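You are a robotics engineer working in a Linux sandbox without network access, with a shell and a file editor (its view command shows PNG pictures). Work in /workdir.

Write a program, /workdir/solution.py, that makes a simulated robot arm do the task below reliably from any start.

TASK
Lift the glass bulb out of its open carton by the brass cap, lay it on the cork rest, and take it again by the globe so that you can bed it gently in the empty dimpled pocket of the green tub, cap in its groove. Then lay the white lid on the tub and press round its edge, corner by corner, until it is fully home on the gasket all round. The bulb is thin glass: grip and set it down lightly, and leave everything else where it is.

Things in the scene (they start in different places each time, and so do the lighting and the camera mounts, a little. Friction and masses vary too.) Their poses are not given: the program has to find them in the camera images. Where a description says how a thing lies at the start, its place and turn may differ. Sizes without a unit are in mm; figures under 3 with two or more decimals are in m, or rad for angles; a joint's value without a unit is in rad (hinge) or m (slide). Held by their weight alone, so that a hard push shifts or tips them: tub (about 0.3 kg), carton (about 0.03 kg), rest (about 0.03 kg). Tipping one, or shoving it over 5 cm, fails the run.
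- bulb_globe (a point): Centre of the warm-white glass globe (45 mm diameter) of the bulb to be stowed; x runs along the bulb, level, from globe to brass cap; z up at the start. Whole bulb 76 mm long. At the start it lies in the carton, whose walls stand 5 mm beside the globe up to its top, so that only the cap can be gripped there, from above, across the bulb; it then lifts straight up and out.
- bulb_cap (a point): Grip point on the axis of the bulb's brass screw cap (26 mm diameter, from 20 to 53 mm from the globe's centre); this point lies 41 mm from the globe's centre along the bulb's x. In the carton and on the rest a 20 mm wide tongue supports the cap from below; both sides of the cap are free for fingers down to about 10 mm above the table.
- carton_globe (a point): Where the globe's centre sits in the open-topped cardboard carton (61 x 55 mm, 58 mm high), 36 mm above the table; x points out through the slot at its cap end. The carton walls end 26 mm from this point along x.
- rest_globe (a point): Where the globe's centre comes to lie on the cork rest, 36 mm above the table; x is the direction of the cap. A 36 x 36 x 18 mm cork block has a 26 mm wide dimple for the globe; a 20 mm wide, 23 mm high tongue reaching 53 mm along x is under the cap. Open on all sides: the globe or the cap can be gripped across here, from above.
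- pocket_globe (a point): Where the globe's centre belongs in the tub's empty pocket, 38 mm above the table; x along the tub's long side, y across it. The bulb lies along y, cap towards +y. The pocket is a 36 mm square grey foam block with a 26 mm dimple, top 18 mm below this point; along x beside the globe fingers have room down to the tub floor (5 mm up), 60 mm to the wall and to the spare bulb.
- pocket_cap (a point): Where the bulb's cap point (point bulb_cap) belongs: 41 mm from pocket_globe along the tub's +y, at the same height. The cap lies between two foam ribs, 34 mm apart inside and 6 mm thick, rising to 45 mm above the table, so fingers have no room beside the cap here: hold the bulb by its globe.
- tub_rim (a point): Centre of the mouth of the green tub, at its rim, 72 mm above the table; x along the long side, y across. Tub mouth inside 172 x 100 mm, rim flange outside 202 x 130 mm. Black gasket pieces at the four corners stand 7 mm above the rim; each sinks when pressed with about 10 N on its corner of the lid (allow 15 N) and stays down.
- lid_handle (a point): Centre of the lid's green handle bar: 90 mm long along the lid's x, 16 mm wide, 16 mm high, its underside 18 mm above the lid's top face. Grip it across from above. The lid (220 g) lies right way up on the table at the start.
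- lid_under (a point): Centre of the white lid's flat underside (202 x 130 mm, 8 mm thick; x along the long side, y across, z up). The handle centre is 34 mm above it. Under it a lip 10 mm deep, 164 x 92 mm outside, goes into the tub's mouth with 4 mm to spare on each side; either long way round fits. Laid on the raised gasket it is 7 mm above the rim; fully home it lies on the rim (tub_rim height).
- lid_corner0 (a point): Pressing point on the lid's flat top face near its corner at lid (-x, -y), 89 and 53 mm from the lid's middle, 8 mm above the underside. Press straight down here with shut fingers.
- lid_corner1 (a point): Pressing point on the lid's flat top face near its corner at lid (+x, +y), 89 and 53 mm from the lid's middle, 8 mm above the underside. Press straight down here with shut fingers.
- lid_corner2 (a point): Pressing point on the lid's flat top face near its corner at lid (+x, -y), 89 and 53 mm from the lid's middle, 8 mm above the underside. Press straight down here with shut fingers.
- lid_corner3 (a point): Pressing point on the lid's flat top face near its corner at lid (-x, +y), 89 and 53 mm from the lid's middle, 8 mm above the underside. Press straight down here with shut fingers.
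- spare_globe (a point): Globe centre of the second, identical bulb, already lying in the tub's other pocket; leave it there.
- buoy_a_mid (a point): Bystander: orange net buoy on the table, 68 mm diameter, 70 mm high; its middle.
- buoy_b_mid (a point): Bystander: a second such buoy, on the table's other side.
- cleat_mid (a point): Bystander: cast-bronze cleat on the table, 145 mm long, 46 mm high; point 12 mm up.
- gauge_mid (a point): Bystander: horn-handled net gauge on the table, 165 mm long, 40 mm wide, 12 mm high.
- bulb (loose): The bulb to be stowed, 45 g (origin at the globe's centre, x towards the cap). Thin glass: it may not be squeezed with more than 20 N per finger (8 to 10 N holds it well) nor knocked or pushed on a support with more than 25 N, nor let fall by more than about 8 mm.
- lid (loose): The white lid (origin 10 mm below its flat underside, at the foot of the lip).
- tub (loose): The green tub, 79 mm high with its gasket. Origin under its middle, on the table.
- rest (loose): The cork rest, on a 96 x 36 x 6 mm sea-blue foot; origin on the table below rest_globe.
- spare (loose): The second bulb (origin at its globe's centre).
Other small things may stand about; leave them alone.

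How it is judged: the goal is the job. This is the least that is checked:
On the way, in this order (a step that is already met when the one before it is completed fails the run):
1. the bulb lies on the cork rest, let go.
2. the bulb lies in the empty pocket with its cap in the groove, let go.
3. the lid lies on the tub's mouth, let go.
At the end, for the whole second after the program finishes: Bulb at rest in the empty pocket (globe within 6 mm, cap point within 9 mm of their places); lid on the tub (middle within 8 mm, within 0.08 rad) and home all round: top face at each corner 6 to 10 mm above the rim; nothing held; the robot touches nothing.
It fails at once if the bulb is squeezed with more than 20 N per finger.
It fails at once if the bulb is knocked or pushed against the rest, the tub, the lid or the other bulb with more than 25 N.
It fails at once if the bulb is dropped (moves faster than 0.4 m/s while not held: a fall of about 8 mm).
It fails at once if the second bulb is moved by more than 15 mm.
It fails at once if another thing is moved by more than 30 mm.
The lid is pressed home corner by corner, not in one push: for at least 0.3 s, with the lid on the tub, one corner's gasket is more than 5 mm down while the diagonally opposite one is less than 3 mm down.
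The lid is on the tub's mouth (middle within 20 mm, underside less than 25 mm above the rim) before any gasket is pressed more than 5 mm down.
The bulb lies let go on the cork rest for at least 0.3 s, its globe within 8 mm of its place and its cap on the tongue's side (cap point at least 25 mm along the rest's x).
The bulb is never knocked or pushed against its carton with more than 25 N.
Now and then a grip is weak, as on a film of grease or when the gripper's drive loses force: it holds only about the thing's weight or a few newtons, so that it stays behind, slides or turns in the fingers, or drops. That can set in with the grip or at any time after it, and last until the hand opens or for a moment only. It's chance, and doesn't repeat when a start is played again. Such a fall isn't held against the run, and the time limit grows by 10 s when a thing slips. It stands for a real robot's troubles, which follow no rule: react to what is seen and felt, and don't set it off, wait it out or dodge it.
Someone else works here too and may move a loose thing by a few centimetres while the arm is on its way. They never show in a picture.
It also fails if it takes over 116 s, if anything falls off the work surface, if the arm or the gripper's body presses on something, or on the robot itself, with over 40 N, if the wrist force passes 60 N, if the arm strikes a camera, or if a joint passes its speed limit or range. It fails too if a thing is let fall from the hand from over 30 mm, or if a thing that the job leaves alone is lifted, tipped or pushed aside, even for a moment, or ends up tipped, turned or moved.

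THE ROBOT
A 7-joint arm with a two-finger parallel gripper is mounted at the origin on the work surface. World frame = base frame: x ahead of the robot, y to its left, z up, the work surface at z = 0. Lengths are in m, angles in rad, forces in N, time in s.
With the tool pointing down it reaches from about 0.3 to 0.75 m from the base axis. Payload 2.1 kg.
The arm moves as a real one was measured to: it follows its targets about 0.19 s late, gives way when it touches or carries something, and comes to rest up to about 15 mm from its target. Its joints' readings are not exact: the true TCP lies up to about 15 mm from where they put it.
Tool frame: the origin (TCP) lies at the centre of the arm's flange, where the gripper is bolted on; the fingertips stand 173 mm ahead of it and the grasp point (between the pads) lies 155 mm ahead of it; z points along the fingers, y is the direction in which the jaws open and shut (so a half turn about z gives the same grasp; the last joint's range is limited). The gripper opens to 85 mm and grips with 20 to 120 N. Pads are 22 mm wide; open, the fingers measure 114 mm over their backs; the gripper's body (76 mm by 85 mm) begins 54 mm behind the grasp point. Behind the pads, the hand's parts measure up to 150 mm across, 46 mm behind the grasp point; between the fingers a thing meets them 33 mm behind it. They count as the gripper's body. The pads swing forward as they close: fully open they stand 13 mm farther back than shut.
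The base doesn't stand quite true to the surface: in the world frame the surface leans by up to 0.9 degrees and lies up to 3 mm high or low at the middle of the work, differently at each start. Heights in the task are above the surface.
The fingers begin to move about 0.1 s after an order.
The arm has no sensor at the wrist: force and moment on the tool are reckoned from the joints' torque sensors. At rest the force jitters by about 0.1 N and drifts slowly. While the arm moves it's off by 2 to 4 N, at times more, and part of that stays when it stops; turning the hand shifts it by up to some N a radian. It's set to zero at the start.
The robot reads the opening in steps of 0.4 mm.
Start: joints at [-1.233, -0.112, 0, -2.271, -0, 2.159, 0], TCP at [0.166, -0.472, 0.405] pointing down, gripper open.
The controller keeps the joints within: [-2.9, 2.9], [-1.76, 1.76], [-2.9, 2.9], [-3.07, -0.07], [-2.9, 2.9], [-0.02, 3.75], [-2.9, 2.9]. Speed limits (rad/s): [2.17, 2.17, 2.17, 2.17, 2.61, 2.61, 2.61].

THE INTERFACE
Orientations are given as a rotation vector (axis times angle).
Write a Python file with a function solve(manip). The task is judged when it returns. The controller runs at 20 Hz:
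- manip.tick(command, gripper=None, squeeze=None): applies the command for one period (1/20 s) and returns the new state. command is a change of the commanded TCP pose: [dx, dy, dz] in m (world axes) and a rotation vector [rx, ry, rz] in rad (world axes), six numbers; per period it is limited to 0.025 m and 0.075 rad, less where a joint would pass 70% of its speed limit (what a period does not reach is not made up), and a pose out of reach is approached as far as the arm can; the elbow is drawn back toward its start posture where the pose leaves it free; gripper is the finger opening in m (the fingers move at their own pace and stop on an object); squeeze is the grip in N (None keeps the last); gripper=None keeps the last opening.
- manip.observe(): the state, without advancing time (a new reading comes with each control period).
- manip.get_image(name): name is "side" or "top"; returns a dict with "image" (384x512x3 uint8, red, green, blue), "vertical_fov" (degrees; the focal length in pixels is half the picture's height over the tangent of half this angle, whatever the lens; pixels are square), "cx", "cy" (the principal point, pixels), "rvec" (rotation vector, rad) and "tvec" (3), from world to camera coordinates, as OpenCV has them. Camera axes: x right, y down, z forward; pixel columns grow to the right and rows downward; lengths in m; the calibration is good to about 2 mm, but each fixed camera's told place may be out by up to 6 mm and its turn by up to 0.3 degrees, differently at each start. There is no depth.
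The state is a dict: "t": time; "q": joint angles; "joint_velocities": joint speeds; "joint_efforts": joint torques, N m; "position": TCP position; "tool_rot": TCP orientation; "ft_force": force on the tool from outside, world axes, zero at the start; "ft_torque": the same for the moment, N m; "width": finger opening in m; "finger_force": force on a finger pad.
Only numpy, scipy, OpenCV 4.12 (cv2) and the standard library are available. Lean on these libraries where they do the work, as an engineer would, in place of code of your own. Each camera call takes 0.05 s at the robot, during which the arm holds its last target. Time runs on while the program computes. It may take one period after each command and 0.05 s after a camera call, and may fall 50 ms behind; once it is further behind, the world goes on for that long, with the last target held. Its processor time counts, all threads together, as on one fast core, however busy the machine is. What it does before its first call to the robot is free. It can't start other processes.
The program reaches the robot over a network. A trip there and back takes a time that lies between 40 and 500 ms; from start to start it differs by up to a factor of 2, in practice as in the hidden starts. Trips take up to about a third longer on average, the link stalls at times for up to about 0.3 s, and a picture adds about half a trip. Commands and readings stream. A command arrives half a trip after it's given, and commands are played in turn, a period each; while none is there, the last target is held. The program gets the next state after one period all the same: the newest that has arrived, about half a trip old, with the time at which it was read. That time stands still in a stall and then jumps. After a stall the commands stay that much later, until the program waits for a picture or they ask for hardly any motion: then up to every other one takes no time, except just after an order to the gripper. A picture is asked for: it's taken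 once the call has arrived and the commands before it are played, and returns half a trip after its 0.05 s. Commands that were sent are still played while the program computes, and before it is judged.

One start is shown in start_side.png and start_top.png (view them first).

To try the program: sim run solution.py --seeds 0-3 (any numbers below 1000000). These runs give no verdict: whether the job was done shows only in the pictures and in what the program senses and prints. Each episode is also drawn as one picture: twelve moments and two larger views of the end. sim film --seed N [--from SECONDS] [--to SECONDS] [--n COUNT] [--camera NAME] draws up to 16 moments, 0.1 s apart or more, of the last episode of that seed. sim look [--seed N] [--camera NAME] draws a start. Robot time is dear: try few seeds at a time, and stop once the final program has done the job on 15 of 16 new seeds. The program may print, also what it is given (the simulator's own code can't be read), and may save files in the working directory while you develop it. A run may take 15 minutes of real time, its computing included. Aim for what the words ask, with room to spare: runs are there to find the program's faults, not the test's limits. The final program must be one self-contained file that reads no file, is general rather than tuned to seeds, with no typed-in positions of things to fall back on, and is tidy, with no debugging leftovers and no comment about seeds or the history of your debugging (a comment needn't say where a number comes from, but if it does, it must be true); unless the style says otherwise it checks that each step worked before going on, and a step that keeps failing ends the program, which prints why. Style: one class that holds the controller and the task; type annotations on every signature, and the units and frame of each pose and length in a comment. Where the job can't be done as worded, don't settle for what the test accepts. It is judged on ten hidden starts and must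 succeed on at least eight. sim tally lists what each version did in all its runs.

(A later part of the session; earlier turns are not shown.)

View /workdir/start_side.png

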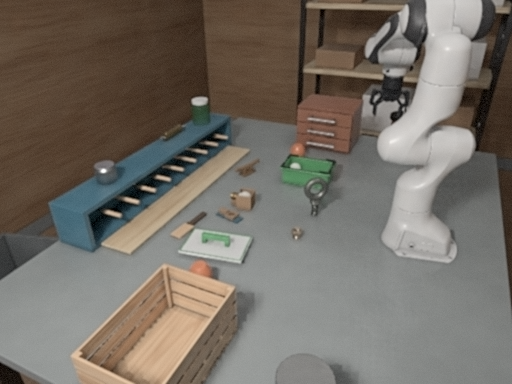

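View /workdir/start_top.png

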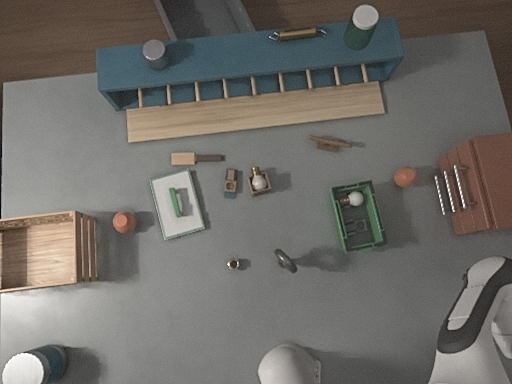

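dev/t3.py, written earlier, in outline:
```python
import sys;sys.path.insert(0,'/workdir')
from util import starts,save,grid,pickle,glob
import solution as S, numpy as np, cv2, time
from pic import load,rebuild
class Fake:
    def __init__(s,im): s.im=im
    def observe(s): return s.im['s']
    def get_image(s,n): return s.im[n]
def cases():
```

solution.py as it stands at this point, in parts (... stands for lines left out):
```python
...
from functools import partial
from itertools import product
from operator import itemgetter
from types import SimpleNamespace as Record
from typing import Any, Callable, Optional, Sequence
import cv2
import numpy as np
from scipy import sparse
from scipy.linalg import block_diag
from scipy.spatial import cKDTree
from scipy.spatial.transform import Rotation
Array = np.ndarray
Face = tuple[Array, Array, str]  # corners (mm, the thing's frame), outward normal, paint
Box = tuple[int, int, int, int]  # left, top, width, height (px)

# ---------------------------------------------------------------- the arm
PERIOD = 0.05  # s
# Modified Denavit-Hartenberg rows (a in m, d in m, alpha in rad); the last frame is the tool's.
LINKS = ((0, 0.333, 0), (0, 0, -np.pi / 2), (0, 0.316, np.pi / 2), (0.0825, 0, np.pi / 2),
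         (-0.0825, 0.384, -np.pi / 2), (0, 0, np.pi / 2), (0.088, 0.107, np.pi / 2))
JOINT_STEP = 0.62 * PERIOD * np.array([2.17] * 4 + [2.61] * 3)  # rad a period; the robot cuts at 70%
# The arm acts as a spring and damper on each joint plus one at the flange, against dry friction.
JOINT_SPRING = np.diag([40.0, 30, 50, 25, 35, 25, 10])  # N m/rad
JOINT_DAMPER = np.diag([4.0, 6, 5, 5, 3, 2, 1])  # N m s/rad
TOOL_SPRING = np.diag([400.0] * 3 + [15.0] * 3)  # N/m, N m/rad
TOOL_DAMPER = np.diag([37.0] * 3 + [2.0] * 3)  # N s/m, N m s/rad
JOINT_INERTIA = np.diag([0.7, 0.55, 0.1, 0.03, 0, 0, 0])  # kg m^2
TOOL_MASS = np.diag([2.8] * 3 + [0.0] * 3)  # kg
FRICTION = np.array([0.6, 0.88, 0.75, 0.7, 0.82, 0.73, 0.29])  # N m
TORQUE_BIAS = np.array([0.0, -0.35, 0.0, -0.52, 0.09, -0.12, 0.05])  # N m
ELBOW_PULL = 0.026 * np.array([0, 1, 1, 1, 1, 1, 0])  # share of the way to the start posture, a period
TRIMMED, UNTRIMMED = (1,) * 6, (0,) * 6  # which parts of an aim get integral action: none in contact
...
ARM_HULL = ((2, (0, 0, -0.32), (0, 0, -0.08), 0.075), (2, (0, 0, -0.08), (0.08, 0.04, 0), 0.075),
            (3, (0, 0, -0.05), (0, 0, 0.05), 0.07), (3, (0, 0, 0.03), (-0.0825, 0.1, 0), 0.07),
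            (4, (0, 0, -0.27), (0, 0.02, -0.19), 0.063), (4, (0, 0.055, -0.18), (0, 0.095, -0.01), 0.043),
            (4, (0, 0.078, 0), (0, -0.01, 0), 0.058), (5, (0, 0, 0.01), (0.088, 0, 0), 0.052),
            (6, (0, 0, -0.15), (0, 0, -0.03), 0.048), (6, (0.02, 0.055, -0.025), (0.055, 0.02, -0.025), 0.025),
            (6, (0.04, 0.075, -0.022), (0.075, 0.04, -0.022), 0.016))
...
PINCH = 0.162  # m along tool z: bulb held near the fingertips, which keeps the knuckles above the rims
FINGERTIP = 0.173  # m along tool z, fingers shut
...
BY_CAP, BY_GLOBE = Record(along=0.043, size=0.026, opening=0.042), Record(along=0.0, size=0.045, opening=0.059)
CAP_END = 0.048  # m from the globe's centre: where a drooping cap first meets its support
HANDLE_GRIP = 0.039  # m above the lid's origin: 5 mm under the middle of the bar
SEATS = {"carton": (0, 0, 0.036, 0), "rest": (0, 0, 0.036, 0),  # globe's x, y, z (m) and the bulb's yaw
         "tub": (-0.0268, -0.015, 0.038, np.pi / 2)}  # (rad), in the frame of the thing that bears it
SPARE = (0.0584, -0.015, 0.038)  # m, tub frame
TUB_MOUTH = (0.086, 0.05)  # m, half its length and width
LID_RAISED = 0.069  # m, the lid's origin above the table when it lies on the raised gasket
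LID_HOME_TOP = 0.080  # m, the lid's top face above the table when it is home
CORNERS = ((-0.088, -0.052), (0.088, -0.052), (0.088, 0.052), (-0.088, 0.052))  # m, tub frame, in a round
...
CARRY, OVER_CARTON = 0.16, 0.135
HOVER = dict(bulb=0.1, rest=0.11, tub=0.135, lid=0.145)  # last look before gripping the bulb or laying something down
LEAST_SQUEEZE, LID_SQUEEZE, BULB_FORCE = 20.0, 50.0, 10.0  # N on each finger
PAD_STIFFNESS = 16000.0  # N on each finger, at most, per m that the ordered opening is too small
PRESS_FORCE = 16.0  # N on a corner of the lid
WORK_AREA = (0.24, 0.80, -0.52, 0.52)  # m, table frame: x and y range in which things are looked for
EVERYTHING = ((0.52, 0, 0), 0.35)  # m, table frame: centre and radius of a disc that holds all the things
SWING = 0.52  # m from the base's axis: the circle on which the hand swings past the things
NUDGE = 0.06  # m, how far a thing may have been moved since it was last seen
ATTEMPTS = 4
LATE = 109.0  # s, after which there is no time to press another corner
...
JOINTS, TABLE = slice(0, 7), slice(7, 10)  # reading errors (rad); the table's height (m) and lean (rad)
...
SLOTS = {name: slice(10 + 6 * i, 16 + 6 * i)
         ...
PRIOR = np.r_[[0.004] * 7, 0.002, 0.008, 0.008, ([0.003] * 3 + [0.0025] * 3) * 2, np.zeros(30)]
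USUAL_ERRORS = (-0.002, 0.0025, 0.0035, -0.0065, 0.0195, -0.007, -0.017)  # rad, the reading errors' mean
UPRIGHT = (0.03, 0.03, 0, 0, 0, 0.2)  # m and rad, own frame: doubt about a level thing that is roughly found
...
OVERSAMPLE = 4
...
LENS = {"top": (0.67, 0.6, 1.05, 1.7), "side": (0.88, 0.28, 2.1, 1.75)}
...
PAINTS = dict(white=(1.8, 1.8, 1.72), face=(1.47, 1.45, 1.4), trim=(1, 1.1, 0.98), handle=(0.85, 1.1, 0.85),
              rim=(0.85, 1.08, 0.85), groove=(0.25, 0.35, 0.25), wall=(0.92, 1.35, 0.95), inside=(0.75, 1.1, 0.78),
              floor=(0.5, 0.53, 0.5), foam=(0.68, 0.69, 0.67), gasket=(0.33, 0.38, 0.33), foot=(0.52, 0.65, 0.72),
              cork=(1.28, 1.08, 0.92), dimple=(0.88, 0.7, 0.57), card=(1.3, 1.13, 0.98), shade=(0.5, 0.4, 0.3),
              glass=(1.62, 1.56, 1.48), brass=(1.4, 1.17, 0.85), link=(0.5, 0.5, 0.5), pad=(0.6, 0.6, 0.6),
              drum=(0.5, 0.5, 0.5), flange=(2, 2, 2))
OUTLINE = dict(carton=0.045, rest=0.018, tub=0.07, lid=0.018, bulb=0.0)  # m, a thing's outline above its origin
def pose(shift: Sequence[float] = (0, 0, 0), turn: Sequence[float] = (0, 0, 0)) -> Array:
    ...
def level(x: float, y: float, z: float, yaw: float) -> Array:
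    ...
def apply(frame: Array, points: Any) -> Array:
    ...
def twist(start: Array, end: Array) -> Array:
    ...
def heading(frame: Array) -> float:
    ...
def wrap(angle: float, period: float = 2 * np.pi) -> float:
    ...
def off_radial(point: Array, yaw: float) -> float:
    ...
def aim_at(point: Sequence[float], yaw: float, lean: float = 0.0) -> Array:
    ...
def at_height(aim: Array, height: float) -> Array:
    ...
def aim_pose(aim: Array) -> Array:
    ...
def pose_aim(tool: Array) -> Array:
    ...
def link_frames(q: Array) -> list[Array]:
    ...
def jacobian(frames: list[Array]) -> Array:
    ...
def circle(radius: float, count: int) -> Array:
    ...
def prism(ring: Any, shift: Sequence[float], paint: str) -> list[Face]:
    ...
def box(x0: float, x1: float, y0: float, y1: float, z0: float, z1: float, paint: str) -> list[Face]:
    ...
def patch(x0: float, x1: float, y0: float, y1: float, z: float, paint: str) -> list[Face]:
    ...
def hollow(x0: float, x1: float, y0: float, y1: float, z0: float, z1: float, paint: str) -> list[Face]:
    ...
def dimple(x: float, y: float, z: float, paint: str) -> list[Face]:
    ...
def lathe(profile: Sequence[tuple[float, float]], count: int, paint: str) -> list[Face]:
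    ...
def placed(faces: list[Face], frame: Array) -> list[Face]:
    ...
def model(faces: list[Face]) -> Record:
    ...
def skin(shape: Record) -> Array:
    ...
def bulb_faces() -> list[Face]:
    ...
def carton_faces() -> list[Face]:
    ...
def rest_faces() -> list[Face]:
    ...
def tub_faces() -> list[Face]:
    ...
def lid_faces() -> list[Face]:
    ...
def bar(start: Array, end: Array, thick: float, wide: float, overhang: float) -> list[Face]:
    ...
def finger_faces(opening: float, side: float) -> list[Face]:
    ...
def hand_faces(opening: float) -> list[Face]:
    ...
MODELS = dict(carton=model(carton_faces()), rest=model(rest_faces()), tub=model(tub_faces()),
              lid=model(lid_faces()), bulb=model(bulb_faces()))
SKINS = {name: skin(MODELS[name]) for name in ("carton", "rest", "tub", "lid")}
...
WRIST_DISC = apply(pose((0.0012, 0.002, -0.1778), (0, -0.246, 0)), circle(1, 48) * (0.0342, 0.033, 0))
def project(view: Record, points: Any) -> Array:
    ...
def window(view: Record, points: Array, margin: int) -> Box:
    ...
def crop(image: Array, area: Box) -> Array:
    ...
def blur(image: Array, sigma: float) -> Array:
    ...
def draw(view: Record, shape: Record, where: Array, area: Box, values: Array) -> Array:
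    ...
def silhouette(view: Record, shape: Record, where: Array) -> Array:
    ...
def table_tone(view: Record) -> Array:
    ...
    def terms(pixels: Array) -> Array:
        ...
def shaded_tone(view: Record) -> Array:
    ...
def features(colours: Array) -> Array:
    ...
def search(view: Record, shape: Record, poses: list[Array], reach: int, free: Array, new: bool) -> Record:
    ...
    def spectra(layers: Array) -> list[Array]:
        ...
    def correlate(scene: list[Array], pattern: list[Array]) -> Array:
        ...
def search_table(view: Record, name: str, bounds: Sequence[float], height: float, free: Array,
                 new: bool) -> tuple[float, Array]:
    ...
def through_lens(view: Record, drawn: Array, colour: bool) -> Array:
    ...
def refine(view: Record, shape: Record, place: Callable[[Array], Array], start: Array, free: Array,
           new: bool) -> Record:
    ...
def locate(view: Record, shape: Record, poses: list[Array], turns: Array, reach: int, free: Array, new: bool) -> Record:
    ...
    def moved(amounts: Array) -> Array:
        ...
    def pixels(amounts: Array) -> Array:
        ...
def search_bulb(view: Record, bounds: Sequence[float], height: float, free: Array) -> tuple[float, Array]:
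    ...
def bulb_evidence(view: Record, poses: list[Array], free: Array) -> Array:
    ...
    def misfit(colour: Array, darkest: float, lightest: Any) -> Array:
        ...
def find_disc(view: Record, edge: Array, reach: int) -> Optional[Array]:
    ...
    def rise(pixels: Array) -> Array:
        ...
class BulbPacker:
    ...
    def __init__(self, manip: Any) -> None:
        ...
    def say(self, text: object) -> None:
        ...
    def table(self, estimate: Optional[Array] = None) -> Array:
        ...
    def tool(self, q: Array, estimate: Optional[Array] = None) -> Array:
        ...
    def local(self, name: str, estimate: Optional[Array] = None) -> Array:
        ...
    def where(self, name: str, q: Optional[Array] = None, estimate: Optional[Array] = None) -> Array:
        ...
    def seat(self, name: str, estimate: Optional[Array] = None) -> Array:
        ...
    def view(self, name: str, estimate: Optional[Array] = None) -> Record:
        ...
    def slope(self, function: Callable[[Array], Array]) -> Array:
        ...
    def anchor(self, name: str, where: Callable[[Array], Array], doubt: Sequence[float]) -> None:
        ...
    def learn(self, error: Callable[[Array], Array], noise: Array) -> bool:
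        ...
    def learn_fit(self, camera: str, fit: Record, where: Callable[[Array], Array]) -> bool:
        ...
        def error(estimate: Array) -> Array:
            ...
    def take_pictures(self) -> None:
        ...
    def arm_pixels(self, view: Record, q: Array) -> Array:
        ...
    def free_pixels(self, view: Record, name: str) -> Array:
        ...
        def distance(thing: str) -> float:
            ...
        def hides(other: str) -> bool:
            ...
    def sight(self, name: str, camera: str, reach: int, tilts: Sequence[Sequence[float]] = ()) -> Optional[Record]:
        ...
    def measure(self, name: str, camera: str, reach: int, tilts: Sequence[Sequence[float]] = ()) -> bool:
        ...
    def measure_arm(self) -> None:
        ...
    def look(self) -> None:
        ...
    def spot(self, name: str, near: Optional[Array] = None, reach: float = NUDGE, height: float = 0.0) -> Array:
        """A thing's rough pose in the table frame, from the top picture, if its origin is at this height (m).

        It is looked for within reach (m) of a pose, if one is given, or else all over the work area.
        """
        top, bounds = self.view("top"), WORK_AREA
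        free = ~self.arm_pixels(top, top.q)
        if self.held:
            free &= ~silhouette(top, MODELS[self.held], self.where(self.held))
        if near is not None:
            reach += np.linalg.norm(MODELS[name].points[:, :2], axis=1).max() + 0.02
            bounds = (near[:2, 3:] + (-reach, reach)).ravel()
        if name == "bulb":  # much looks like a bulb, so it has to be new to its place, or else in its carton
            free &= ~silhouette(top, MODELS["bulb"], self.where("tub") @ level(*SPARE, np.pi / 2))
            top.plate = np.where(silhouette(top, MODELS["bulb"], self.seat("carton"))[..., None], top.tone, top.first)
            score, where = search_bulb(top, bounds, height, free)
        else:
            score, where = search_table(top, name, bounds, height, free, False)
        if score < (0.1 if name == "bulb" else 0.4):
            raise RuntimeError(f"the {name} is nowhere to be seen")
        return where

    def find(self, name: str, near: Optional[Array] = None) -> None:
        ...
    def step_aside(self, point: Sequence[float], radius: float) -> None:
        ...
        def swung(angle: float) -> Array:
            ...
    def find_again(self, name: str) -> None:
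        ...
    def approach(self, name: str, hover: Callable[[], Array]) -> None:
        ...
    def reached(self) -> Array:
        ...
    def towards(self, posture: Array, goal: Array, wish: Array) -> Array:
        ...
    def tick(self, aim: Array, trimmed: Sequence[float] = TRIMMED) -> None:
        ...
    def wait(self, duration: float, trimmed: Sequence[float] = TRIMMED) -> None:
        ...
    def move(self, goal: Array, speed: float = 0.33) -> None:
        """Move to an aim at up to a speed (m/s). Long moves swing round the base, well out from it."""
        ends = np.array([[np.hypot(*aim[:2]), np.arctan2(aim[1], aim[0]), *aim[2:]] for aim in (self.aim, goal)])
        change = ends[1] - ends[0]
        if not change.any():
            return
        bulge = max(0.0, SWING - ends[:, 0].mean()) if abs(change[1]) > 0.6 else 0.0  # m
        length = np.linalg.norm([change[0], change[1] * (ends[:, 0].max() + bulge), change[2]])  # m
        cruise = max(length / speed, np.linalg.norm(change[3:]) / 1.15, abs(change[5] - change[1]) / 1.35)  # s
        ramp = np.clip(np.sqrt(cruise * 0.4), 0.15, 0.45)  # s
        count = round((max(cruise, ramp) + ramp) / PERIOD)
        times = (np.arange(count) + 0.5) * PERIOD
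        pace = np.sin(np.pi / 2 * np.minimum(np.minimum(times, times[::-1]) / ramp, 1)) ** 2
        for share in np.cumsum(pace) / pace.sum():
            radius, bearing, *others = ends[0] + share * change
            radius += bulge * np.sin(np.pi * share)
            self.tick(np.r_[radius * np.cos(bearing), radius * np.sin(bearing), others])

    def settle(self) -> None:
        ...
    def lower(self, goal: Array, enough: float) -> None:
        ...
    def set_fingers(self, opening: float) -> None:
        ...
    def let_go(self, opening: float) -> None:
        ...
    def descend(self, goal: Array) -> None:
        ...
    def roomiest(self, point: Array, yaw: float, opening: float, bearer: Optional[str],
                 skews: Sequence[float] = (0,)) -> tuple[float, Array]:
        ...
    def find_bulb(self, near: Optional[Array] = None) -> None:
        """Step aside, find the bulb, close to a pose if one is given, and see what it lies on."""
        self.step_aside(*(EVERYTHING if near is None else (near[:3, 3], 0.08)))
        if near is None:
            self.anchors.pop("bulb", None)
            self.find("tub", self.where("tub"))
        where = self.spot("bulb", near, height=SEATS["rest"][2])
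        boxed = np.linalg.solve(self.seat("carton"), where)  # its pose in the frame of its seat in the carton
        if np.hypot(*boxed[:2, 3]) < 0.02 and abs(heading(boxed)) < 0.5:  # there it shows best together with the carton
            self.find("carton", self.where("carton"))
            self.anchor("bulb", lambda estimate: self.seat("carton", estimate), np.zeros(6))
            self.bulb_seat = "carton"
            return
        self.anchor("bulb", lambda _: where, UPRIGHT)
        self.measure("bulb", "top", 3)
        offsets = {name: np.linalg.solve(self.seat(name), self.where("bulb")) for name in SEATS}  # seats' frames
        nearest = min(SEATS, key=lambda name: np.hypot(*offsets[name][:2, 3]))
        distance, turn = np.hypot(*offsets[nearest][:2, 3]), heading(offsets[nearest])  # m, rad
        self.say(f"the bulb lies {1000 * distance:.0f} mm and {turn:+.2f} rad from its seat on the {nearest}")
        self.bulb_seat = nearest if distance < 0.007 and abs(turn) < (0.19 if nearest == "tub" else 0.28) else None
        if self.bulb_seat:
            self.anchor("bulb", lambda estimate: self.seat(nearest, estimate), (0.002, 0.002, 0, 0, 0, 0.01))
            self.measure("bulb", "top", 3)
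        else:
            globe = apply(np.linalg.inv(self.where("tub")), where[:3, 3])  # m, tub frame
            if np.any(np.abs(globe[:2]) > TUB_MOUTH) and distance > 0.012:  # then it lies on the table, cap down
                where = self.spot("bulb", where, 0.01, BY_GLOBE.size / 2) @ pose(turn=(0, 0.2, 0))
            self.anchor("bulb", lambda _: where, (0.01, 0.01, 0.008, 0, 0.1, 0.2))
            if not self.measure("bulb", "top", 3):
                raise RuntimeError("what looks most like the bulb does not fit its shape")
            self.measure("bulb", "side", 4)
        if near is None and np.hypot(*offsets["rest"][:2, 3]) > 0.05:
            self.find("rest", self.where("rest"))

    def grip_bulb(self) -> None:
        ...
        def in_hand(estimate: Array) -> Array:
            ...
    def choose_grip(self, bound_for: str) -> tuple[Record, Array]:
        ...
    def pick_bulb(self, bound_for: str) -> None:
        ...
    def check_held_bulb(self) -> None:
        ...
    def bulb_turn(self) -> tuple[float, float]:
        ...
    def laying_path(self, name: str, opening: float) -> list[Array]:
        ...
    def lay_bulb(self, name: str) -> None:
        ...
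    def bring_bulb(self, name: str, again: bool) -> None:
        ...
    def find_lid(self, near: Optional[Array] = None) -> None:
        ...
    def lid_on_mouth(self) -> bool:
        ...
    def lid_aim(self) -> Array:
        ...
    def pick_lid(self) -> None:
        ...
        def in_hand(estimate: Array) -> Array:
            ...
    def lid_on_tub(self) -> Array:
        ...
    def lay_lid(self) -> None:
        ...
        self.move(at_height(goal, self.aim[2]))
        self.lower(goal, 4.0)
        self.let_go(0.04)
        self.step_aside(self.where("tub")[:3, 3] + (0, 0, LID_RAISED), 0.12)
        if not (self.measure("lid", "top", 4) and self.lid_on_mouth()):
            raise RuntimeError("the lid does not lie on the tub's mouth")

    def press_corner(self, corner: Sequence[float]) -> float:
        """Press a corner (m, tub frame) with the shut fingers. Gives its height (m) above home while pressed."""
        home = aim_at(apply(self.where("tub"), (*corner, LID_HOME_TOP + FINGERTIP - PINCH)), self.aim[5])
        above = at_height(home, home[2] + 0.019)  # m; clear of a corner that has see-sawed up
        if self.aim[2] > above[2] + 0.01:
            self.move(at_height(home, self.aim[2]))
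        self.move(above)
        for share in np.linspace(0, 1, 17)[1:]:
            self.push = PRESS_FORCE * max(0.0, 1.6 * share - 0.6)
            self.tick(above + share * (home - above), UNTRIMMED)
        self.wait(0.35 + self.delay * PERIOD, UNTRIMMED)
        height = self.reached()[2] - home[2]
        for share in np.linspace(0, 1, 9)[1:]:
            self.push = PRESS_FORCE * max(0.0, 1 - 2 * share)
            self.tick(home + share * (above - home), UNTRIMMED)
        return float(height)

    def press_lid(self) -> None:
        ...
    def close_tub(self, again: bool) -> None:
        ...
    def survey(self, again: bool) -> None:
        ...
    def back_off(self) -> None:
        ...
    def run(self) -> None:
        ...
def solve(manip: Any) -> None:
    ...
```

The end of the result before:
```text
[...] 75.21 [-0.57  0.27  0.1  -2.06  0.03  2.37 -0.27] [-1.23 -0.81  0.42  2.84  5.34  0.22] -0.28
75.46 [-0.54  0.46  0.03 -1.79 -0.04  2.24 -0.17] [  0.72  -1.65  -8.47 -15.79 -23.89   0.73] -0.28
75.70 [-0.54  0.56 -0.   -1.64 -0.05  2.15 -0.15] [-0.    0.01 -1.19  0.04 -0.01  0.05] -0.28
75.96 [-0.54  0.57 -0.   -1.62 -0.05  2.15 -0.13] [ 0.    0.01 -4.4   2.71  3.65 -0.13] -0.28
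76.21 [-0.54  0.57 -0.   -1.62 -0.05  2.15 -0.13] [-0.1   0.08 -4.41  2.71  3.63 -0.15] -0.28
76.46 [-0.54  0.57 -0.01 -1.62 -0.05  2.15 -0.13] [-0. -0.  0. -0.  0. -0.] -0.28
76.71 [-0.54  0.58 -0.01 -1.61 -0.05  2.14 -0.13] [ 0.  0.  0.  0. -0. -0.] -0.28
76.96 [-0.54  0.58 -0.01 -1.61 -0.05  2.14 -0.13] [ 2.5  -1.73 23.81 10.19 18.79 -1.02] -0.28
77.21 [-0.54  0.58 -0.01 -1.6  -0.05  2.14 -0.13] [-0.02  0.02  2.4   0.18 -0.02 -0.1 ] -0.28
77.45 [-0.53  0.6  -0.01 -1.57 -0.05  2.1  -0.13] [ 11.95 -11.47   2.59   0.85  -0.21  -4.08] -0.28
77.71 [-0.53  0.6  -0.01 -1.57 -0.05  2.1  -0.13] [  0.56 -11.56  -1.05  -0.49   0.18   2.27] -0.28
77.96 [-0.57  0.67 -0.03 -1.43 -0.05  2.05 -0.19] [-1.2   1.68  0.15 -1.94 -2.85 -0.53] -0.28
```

```bash
cd /workdir/dev && cat > t12.py <<'E'
from t3 import *
import os
np.set_printoptions(precision=3)
seen=set()
for f in sorted(glob.glob('logs/*.pkl')):
    n=os.path.basename(f)[:-4];i=n.split('_')[-1]
    try: L=load(n);A=L['end']['anchors'];T=L['ticks'];A['tub']
    except Exception: continue
    pr=[k for k in T if 'press' in k['fn']]
    if (i,bool(pr)) in seen: continue
    seen.add((i,bool(pr)))
    c=[np.hypot(*S.apply(A['tub'],(*c,0))[:2]) for c in S.CORNERS]
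    first=[e[3]['anchors'] for e in L['ev'] if len(e)==4 and len(e[3]['anchors'])>=6][0]
    print(n.ljust(8),'tub',A['tub'][:2,3],'corners',np.array(c),{k:round(float(np.hypot(*first[k][:2,3])),3) for k in('tub','rest','carton','lid')},'q4max %.2f'%max(k['s']['q'][3] for k in T),'Fmax',pr and max(k['s']['ft_force'][2] for k in pr).round(1))
E
OMP_NUM_THREADS=1 python t12.py; cat util.py | head -40; cd ..; time sim look --seed 121 --camera top
```

```text
1113     tub [ 0.483 -0.24 ] corners [0.472 0.638 0.617 0.443] {'tub': 0.54, 'rest': 0.449, 'carton': 0.6, 'lid': 0.55} q4max -1.78 Fmax []
1508     tub [0.523 0.264] corners [0.489 0.663 0.684 0.518] {'tub': 0.586, 'rest': 0.478, 'carton': 0.62, 'lid': 0.584} q4max -1.66 Fmax 22.7
202      tub [ 0.455 -0.215] corners [0.476 0.605 0.549 0.403] {'tub': 0.504, 'rest': 0.63, 'carton': 0.472, 'lid': 0.57} q4max -1.59 Fmax 48.9
2484     tub [ 0.552 -0.288] corners [0.555 0.721 0.698 0.525] {'tub': 0.623, 'rest': 0.609, 'carton': 0.512, 'lid': 0.527} q4max -1.35 Fmax 45.9
2761     tub [ 0.431 -0.207] corners [0.41  0.577 0.557 0.382] {'tub': 0.478, 'rest': 0.497, 'carton': 0.642, 'lid': 0.587} q4max -1.66 Fmax 32.5
3066     tub [0.547 0.252] corners [0.501 0.666 0.704 0.551] {'tub': 0.603, 'rest': 0.548, 'carton': 0.427, 'lid': 0.525} q4max -2.04 Fmax []
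6374     tub [0.532 0.248] corners [0.485 0.65  0.689 0.536] {'tub': 0.587, 'rest': 0.517, 'carton': 0.663, 'lid': 0.547} q4max -1.48 Fmax []
6707     tub [0.501 0.173] corners [0.43  0.601 0.631 0.47 ] {'tub': 0.532, 'rest': 0.665, 'carton': 0.584, 'lid': 0.581} q4max -1.47 Fmax 36.9
7777     tub [ 0.591 -0.372] corners [0.658 0.801 0.751 0.596] {'tub': 0.699, 'rest': 0.571, 'carton': 0.53, 'lid': 0.533} q4max -0.14 Fmax 33.6
7786     tub [ 0.523 -0.24 ] corners [0.505 0.673 0.655 0.48 ] {'tub': 0.575, 'rest': 0.469, 'carton': 0.616, 'lid': 0.564} q4max -1.73 Fmax []
7969     tub [ 0.512 -0.306] corners [0.534 0.696 0.668 0.497] {'tub': 0.596, 'rest': 0.474, 'carton': 0.601, 'lid': 0.578} q4max -1.79 Fmax []
8550     tub [ 0.513 -0.251] corners [0.522 0.673 0.633 0.47 ] {'tub': 0.569, 'rest': 0.476, 'carton': 0.6, 'lid': 0.584} q4max -1.70 Fmax 43.9
8713     tub [0.422 0.208] corners [0.369 0.533 0.573 0.423] {'tub': 0.471, 'rest': 0.636, 'carton': 0.439, 'lid': 0.589} q4max -1.63 Fmax 49.8
9268     tub [0.533 0.292] corners [0.51  0.682 0.707 0.542] {'tub': 0.61, 'rest': 0.42, 'carton': 0.599, 'lid': 0.619} q4max -1.51 Fmax 30.3
b_7786   tub [ 0.52  -0.236] corners [0.5   0.669 0.65  0.476] {'tub': 0.571, 'rest': 0.469, 'carton': 0.616, 'lid': 0.565} q4max -1.66 Fmax 43.3
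d_3066   tub [0.532 0.323] corners [0.547 0.613 0.705 0.649] {'tub': 0.603, 'rest': 0.548, 'carton': 0.427, 'lid': 0.525} q4max -1.54 Fmax 29.4
g_1113   tub [ 0.483 -0.24 ] corners [0.472 0.638 0.617 0.443] {'tub': 0.54, 'rest': 0.449, 'carton': 0.6, 'lid': 0.55} q4max -1.78 Fmax 51.6
g_7969   tub [ 0.512 -0.306] corners [0.534 0.696 0.668 0.497] {'tub': 0.596, 'rest': 0.474, 'carton': 0.601, 'lid': 0.578} q4max -1.53 Fmax 56.1
s0_a     tub [ 0.552 -0.288] corners [0.555 0.721 0.698 0.525] {'tub': 0.623, 'rest': 0.609, 'carton': 0.512, 'lid': 0.527} q4max -1.35 Fmax 45.9
s1_a     tub [0.524 0.296] corners [0.503 0.675 0.701 0.538] {'tub': 0.602, 'rest': 0.423, 'carton': 0.603, 'lid': 0.622} q4max -1.84 Fmax []
import pickle,glob,cv2,numpy as np
def starts(): return [pickle.load(open(f,'rb')) for f in sorted(glob.glob('/workdir/dev/data/start_*.pkl'))]
def K(c):
    f=192/np.tan(np.radians(c['vertical_fov'])/2); return np.array([[f,0,c['cx']],[0,f,c['cy']],[0,0,1]])
def proj(c,P):
    return cv2.projectPoints(np.asarray(P,float).reshape(-1,3),c['rvec'],c['tvec'],K(c),None)[0].reshape(-1,2)
def rect(c,z,x0=.2,x1=.8,y0=-.5,y1=.5,res=.001):
    xs=np.arange(x1,x0,-res);ys=np.arange(y1,y0,-res)
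    X,Y=np.meshgrid(xs,ys,indexing='ij')
    R=cv2.Rodrigues(c['rvec'])[0]
    p=(np.stack([X,Y,np.full_like(X,z)],-1)@R.T+c['tvec'])@K(c).T
    uv=(p[...,:2]/p[...,2:]).astype(np.float32)
    return cv2.remap(c['image'],uv[...,0],uv[...,1],cv2.INTER_CUBIC)
def save(n,im): cv2.imwrite(n,im[...,::-1])
def grid(ims,n):
    ims=list(ims)
    while len(ims)%n: ims.append(np.zeros_like(ims[0]))
    return np.vstack([np.hstack(ims[i:i+n]) for i in range(0,len(ims),n)])
def plot(series,fn,W=1900,H=170,names=None):
    rows=[];cols=[(0,0,0),(220,0,0),(0,130,0),(0,0,220),(200,120,0)]
    for k,ss in enumerate(series):
        im=np.full((H,W,3),255,np.uint8);lo=min(np.min(s) for s in ss);hi=max(np.max(s) for s in ss)+1e-12
        y=lambda v:(H-8-(np.asarray(v)-lo)/(hi-lo)*(H-16))
        if lo<0<hi: cv2.line(im,(0,int(y(0))),(W,int(y(0))),(190,190,190))
        for s,c in zip(ss,cols):
            cv2.polylines(im,[np.c_[np.linspace(0,W-1,len(s)),y(s)].astype(np.int32)],False,c,1,cv2.LINE_AA)
        cv2.putText(im,'%s [%.4g,%.4g]'%(names[k] if names else k,lo,hi),(3,14),0,.5,(0,0,0));im[-1]=0
        rows.append(im)
    save(fn,np.vstack(rows))
picture: /workdir/pics/look_3.png

real	0m1.216s
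user	0m0.036s
sys	0m0.011s
```

```bash
cd /workdir && mkdir -p dev/looks && for s in $(seq 500 579); do p=$(sim look --seed $s --camera top | sed 's/.*: //'); mv $p dev/looks/$s.png; done; python -c "
import cv2;print(cv2.imread('dev/looks/500.png').shape)"
cd dev; cat > t13.py <<'E'
from t3 import *
L=load('g_7969');T=[k for k in L['ticks'] if 'press' in k['fn']]
F=np.array([k['s']['ft_force'][2] for k in T]);i=F.argmax();print(F[i-6:i+7])
E
OMP_NUM_THREADS=1 python t13.py
```

```text
(384, 512, 3)
[ 1.56  2.26  2.65  2.54  2.99  2.93 56.15  9.84 18.65 17.07 19.43 21.7  21.94]
```

```bash
cd /workdir/dev; cat > t14.py <<'E'
from t3 import *
import os
np.set_printoptions(precision=3)
st=starts();base=st[0];R=[];tiles=[]
for f in sorted(glob.glob('looks/*.png')):
    im=dict(base);im['top']=dict(base['top'],image=cv2.imread(f)[...,::-1].copy(),rvec=np.mean([s['top']['rvec'] for s in st],0) if np.ptp([s['top']['rvec'] for s in st],axis=0).max()<.5 else base['top']['rvec'])
    if np.ptp([s['top']['rvec'] for s in st],axis=0).max()<.5: im['top']['tvec']=np.mean([s['top']['tvec'] for s in st],0)
    b=S.BulbPacker(Fake(im));b.take_pictures();row=[]
    try:
        for n in("tub","lid","carton","rest"): b.find(n)
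    except RuntimeError as e: print(f,e);continue
    r=[np.hypot(*b.where(n)[:2,3]) for n in("tub","lid","carton","rest")]
    c=[np.hypot(*S.apply(b.where('tub'),(*c,0))[:2]) for c in S.CORNERS]
    R.append([int(os.path.basename(f)[:3]),max(c),min(c)]+r+list(b.where('tub')[:2,3]))
R=np.array(R);np.set_printoptions(suppress=True);print(len(R));print(R[np.argsort(-R[:,1])][:10]);print(R.min(0),R.max(0),sep='\n')
E
OMP_NUM_THREADS=1 python t14.py
```

```text
looks/562.png the tub is nowhere to be seen
79
[[563.      0.818   0.614   0.716   0.601   0.616   0.468   0.642  -0.318]
 [509.      0.818   0.616   0.717   0.607   0.467   0.522   0.639   0.325]
 [525.      0.809   0.606   0.708   0.599   0.584   0.528   0.619   0.343]
 [519.      0.805   0.6     0.702   0.576   0.572   0.457   0.592  -0.379]
 [534.      0.799   0.596   0.698   0.59    0.582   0.606   0.632  -0.294]
 [538.      0.776   0.581   0.678   0.612   0.583   0.488   0.619  -0.276]
 [505.      0.774   0.578   0.675   0.565   0.428   0.535   0.589   0.33 ]
 [520.      0.761   0.56    0.66    0.621   0.454   0.579   0.57   -0.332]
 [576.      0.758   0.554   0.656   0.617   0.508   0.678   0.607   0.248]
 [529.      0.754   0.551   0.653   0.547   0.534   0.603   0.603  -0.249]]
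[500.      0.55    0.347   0.448   0.448   0.406   0.415   0.375  -0.379]
[579.      0.818   0.616   0.717   0.663   0.657   0.686   0.642   0.371]
```

```bash
cd /workdir/dev; python -c "
import cv2,numpy as np
cv2.imwrite('/tmp/a.png',np.hstack([cv2.resize(cv2.imread('looks/%d.png'%i),None,fx=1.8,fy=1.8,interpolation=cv2.INTER_CUBIC) for i in (562,563)]))"
```

View /tmp/a.png

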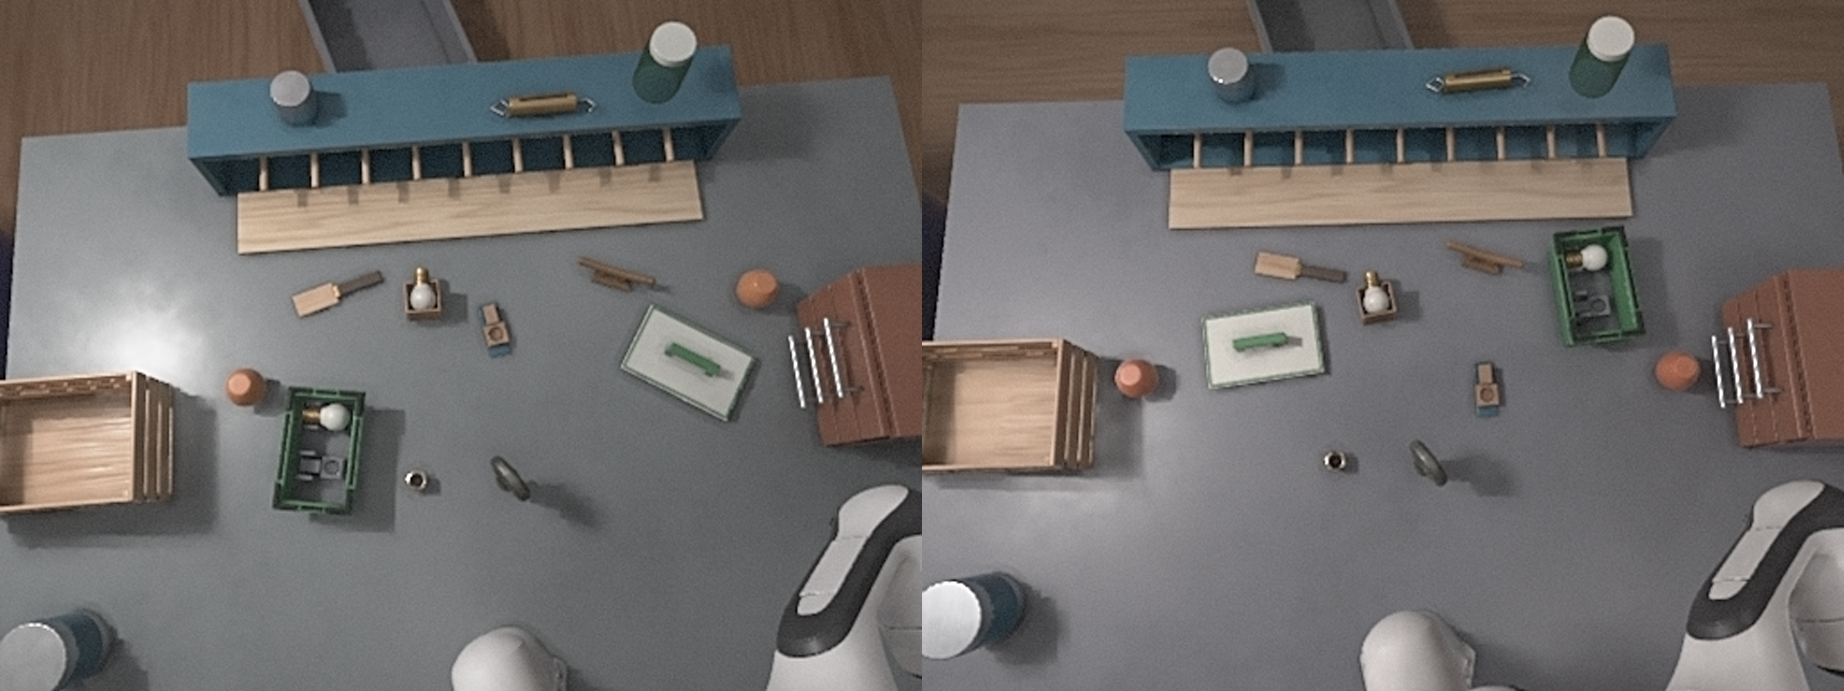

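```bash
cd /workdir && cp solution.py dev/sol_v4.py && python - <<'E'
s=open('solution.py').read()
def rep(old,new):
    global s
    assert s.count(old)==1,old; s=s.replace(old,new)
rep('''JOINT_STEP = 0.62''','''WRIST = LINKS[-1][1]  # m from the flange back to the wrist, along tool z
EASY_REACH, MOST_REACH = 0.74, 0.77  # m from the base's axis to the wrist; the elbow is straight at about 0.8
JOINT_STEP = 0.62''')
rep('''        """Move to an aim at up to a speed (m/s). Long moves swing round the base, well out from it."""
''','''        """Move to an aim at up to a speed (m/s). Long moves swing round the base, well out from it."""
        if np.hypot(*apply(aim_pose(goal), (0, 0, -WRIST))[:2]) > MOST_REACH:
            raise RuntimeError(f"the place {np.round(goal[:3], 3)} m is out of the arm's reach")
''')
rep('''    def press_corner(self, corner: Sequence[float]) -> float:
        """Press a corner (m, tub frame) with the shut fingers. Gives its height (m) above home while pressed."""
        home = aim_at(apply(self.where("tub"), (*corner, LID_HOME_TOP + FINGERTIP - PINCH)), self.aim[5])
''','''    def corner_aim(self, corner: Sequence[float]) -> Array:
        """The aim that puts the shut fingertips on a corner (m, tub frame) of the lid when that is home.

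        At a far corner the hand points outward, which keeps the wrist within easy reach.
        """
        x, y, z = apply(self.where("tub"), (*corner, LID_HOME_TOP))  # m, table frame
        radius, tip_edge = np.hypot(x, y), 0.01  # m; m from the middle of the fingertips to the edge that then touches
        tilt = max(0.0, radius - EASY_REACH) / (WRIST + FINGERTIP)  # rad
        tips = pose((x, y, z + tip_edge * tilt), np.array([y, -x, 0]) / radius * tilt)  # table frame
        return pose_aim(tips @ aim_pose(np.array([0, 0, FINGERTIP - PINCH, 0, 0, self.aim[5]])))

    def press_corner(self, corner: Sequence[float]) -> float:
        """Press a corner (m, tub frame) with the shut fingers. Gives its height (m) above home while pressed."""
        home = self.corner_aim(corner)
''')
rep('''            self.tick(home + share * (above - home), UNTRIMMED)
        return float(height)''','''            self.tick(home + share * (above - home), UNTRIMMED)
        if height < -0.012:
            raise RuntimeError("the fingers missed the lid's corner")
        return float(height)''')
rep('''        top, bounds = self.view("top"), WORK_AREA
''','''        top, size = self.view("top"), np.linalg.norm(MODELS[name].points[:, :2], axis=1).max()  # m
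''')
rep('''        if near is not None:
            reach += np.linalg.norm(MODELS[name].points[:, :2], axis=1).max() + 0.02
            bounds = (near[:2, 3:] + (-reach, reach)).ravel()
''','''        if near is None:
            bounds = WORK_AREA + size / 2 * np.array([-1, 1, -1, 1])  # m, table frame
        else:
            bounds = (near[:2, 3:] + (reach + size + 0.02) * np.array([-1, 1])).ravel()
''')
open('solution.py','w').write(s)
E
awk 'length>120' solution.py
cd dev; cp t14.py t15.py; cat >> t15.py <<'E'
pickle.dump(R,open('/tmp/R_%s.pkl'%sys.argv[1],'wb'))
E
OMP_NUM_THREADS=1 python t15.py new; sed -i 's/^st=starts/import sol_v4 as S\nst=starts/' t15.py; OMP_NUM_THREADS=1 python t15.py old >/dev/null; python -c "
import pickle,numpy as np
a,b=[pickle.load(open('/tmp/R_%s.pkl'%n,'rb')) for n in('new','old')];a=a[a[:,0]!=562];print(np.abs(a-b).max(0).round(4))"
OMP_NUM_THREADS=1 python t8.py 2>&1 | tail -3; cat t8.py | head -20
```

```text
80
[[563.      0.818   0.614   0.716   0.601   0.616   0.468   0.642  -0.318]
 [509.      0.818   0.616   0.717   0.607   0.467   0.522   0.639   0.325]
 [525.      0.809   0.606   0.708   0.599   0.584   0.528   0.619   0.343]
 [519.      0.805   0.6     0.702   0.576   0.572   0.457   0.592  -0.379]
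 [534.      0.799   0.596   0.698   0.59    0.582   0.606   0.632  -0.294]
 [538.      0.776   0.581   0.678   0.612   0.583   0.488   0.619  -0.276]
 [505.      0.774   0.578   0.675   0.565   0.428   0.535   0.589   0.33 ]
 [520.      0.761   0.56    0.66    0.621   0.453   0.58    0.57   -0.332]
 [576.      0.758   0.554   0.656   0.617   0.508   0.678   0.607   0.248]
 [529.      0.754   0.551   0.653   0.547   0.534   0.603   0.603  -0.249]]
[500.      0.548   0.347   0.447   0.448   0.406   0.415   0.342  -0.379]
[579.      0.818   0.616   0.717   0.663   0.657   0.686   0.642   0.371]
[0.     0.0006 0.0005 0.0001 0.0001 0.0003 0.0004 0.0002 0.0003]
13 [0.31] [470.55  63.92  36.  ] yaw -0.20 carton 0.83s
14 [0.34] [471.08  -1.77  36.  ] yaw -0.17 carton 0.77s
15 [0.41] [523.34 -66.15  36.  ] yaw -0.28 carton 0.73s
from t3 import *
sb=S.search_bulb;sc=[]
def search_bulb(*a): r=sb(*a);sc.append(round(float(r[0]),2));return r
S.search_bulb=search_bulb
D=[]
for n in sys.argv[1:]:
    L=load(n);seen=set()
    for t,k,v,snap in L['ev']:
        if k=='say' and('from its seat' in v[0] or 'bulb is nowhere' in v[0]) and snap['npics'] not in seen:
            seen.add(snap['npics']);b=rebuild(L,snap);D.append((n,b,b.where('bulb') if v[0][-6:] in('e rest','he tub') and n!='e_3066' else None))
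D+=[(n,b,None) for n,b in pickle.load(open('cases_ok.pkl','rb'))]
for n,b,near in D:
    b.step_aside=lambda *a:None;t0=time.process_time();sc.clear();b.say=lambda *a:None
    try: b.find_bulb(near)
    except RuntimeError as e: print(n,e,sc);continue
    W=b.where('bulb');print(n,sc,W[:3,3]*1e3,'yaw %.2f'%S.heading(W),b.bulb_seat,'%.2fs'%(time.process_time()-t0))
```

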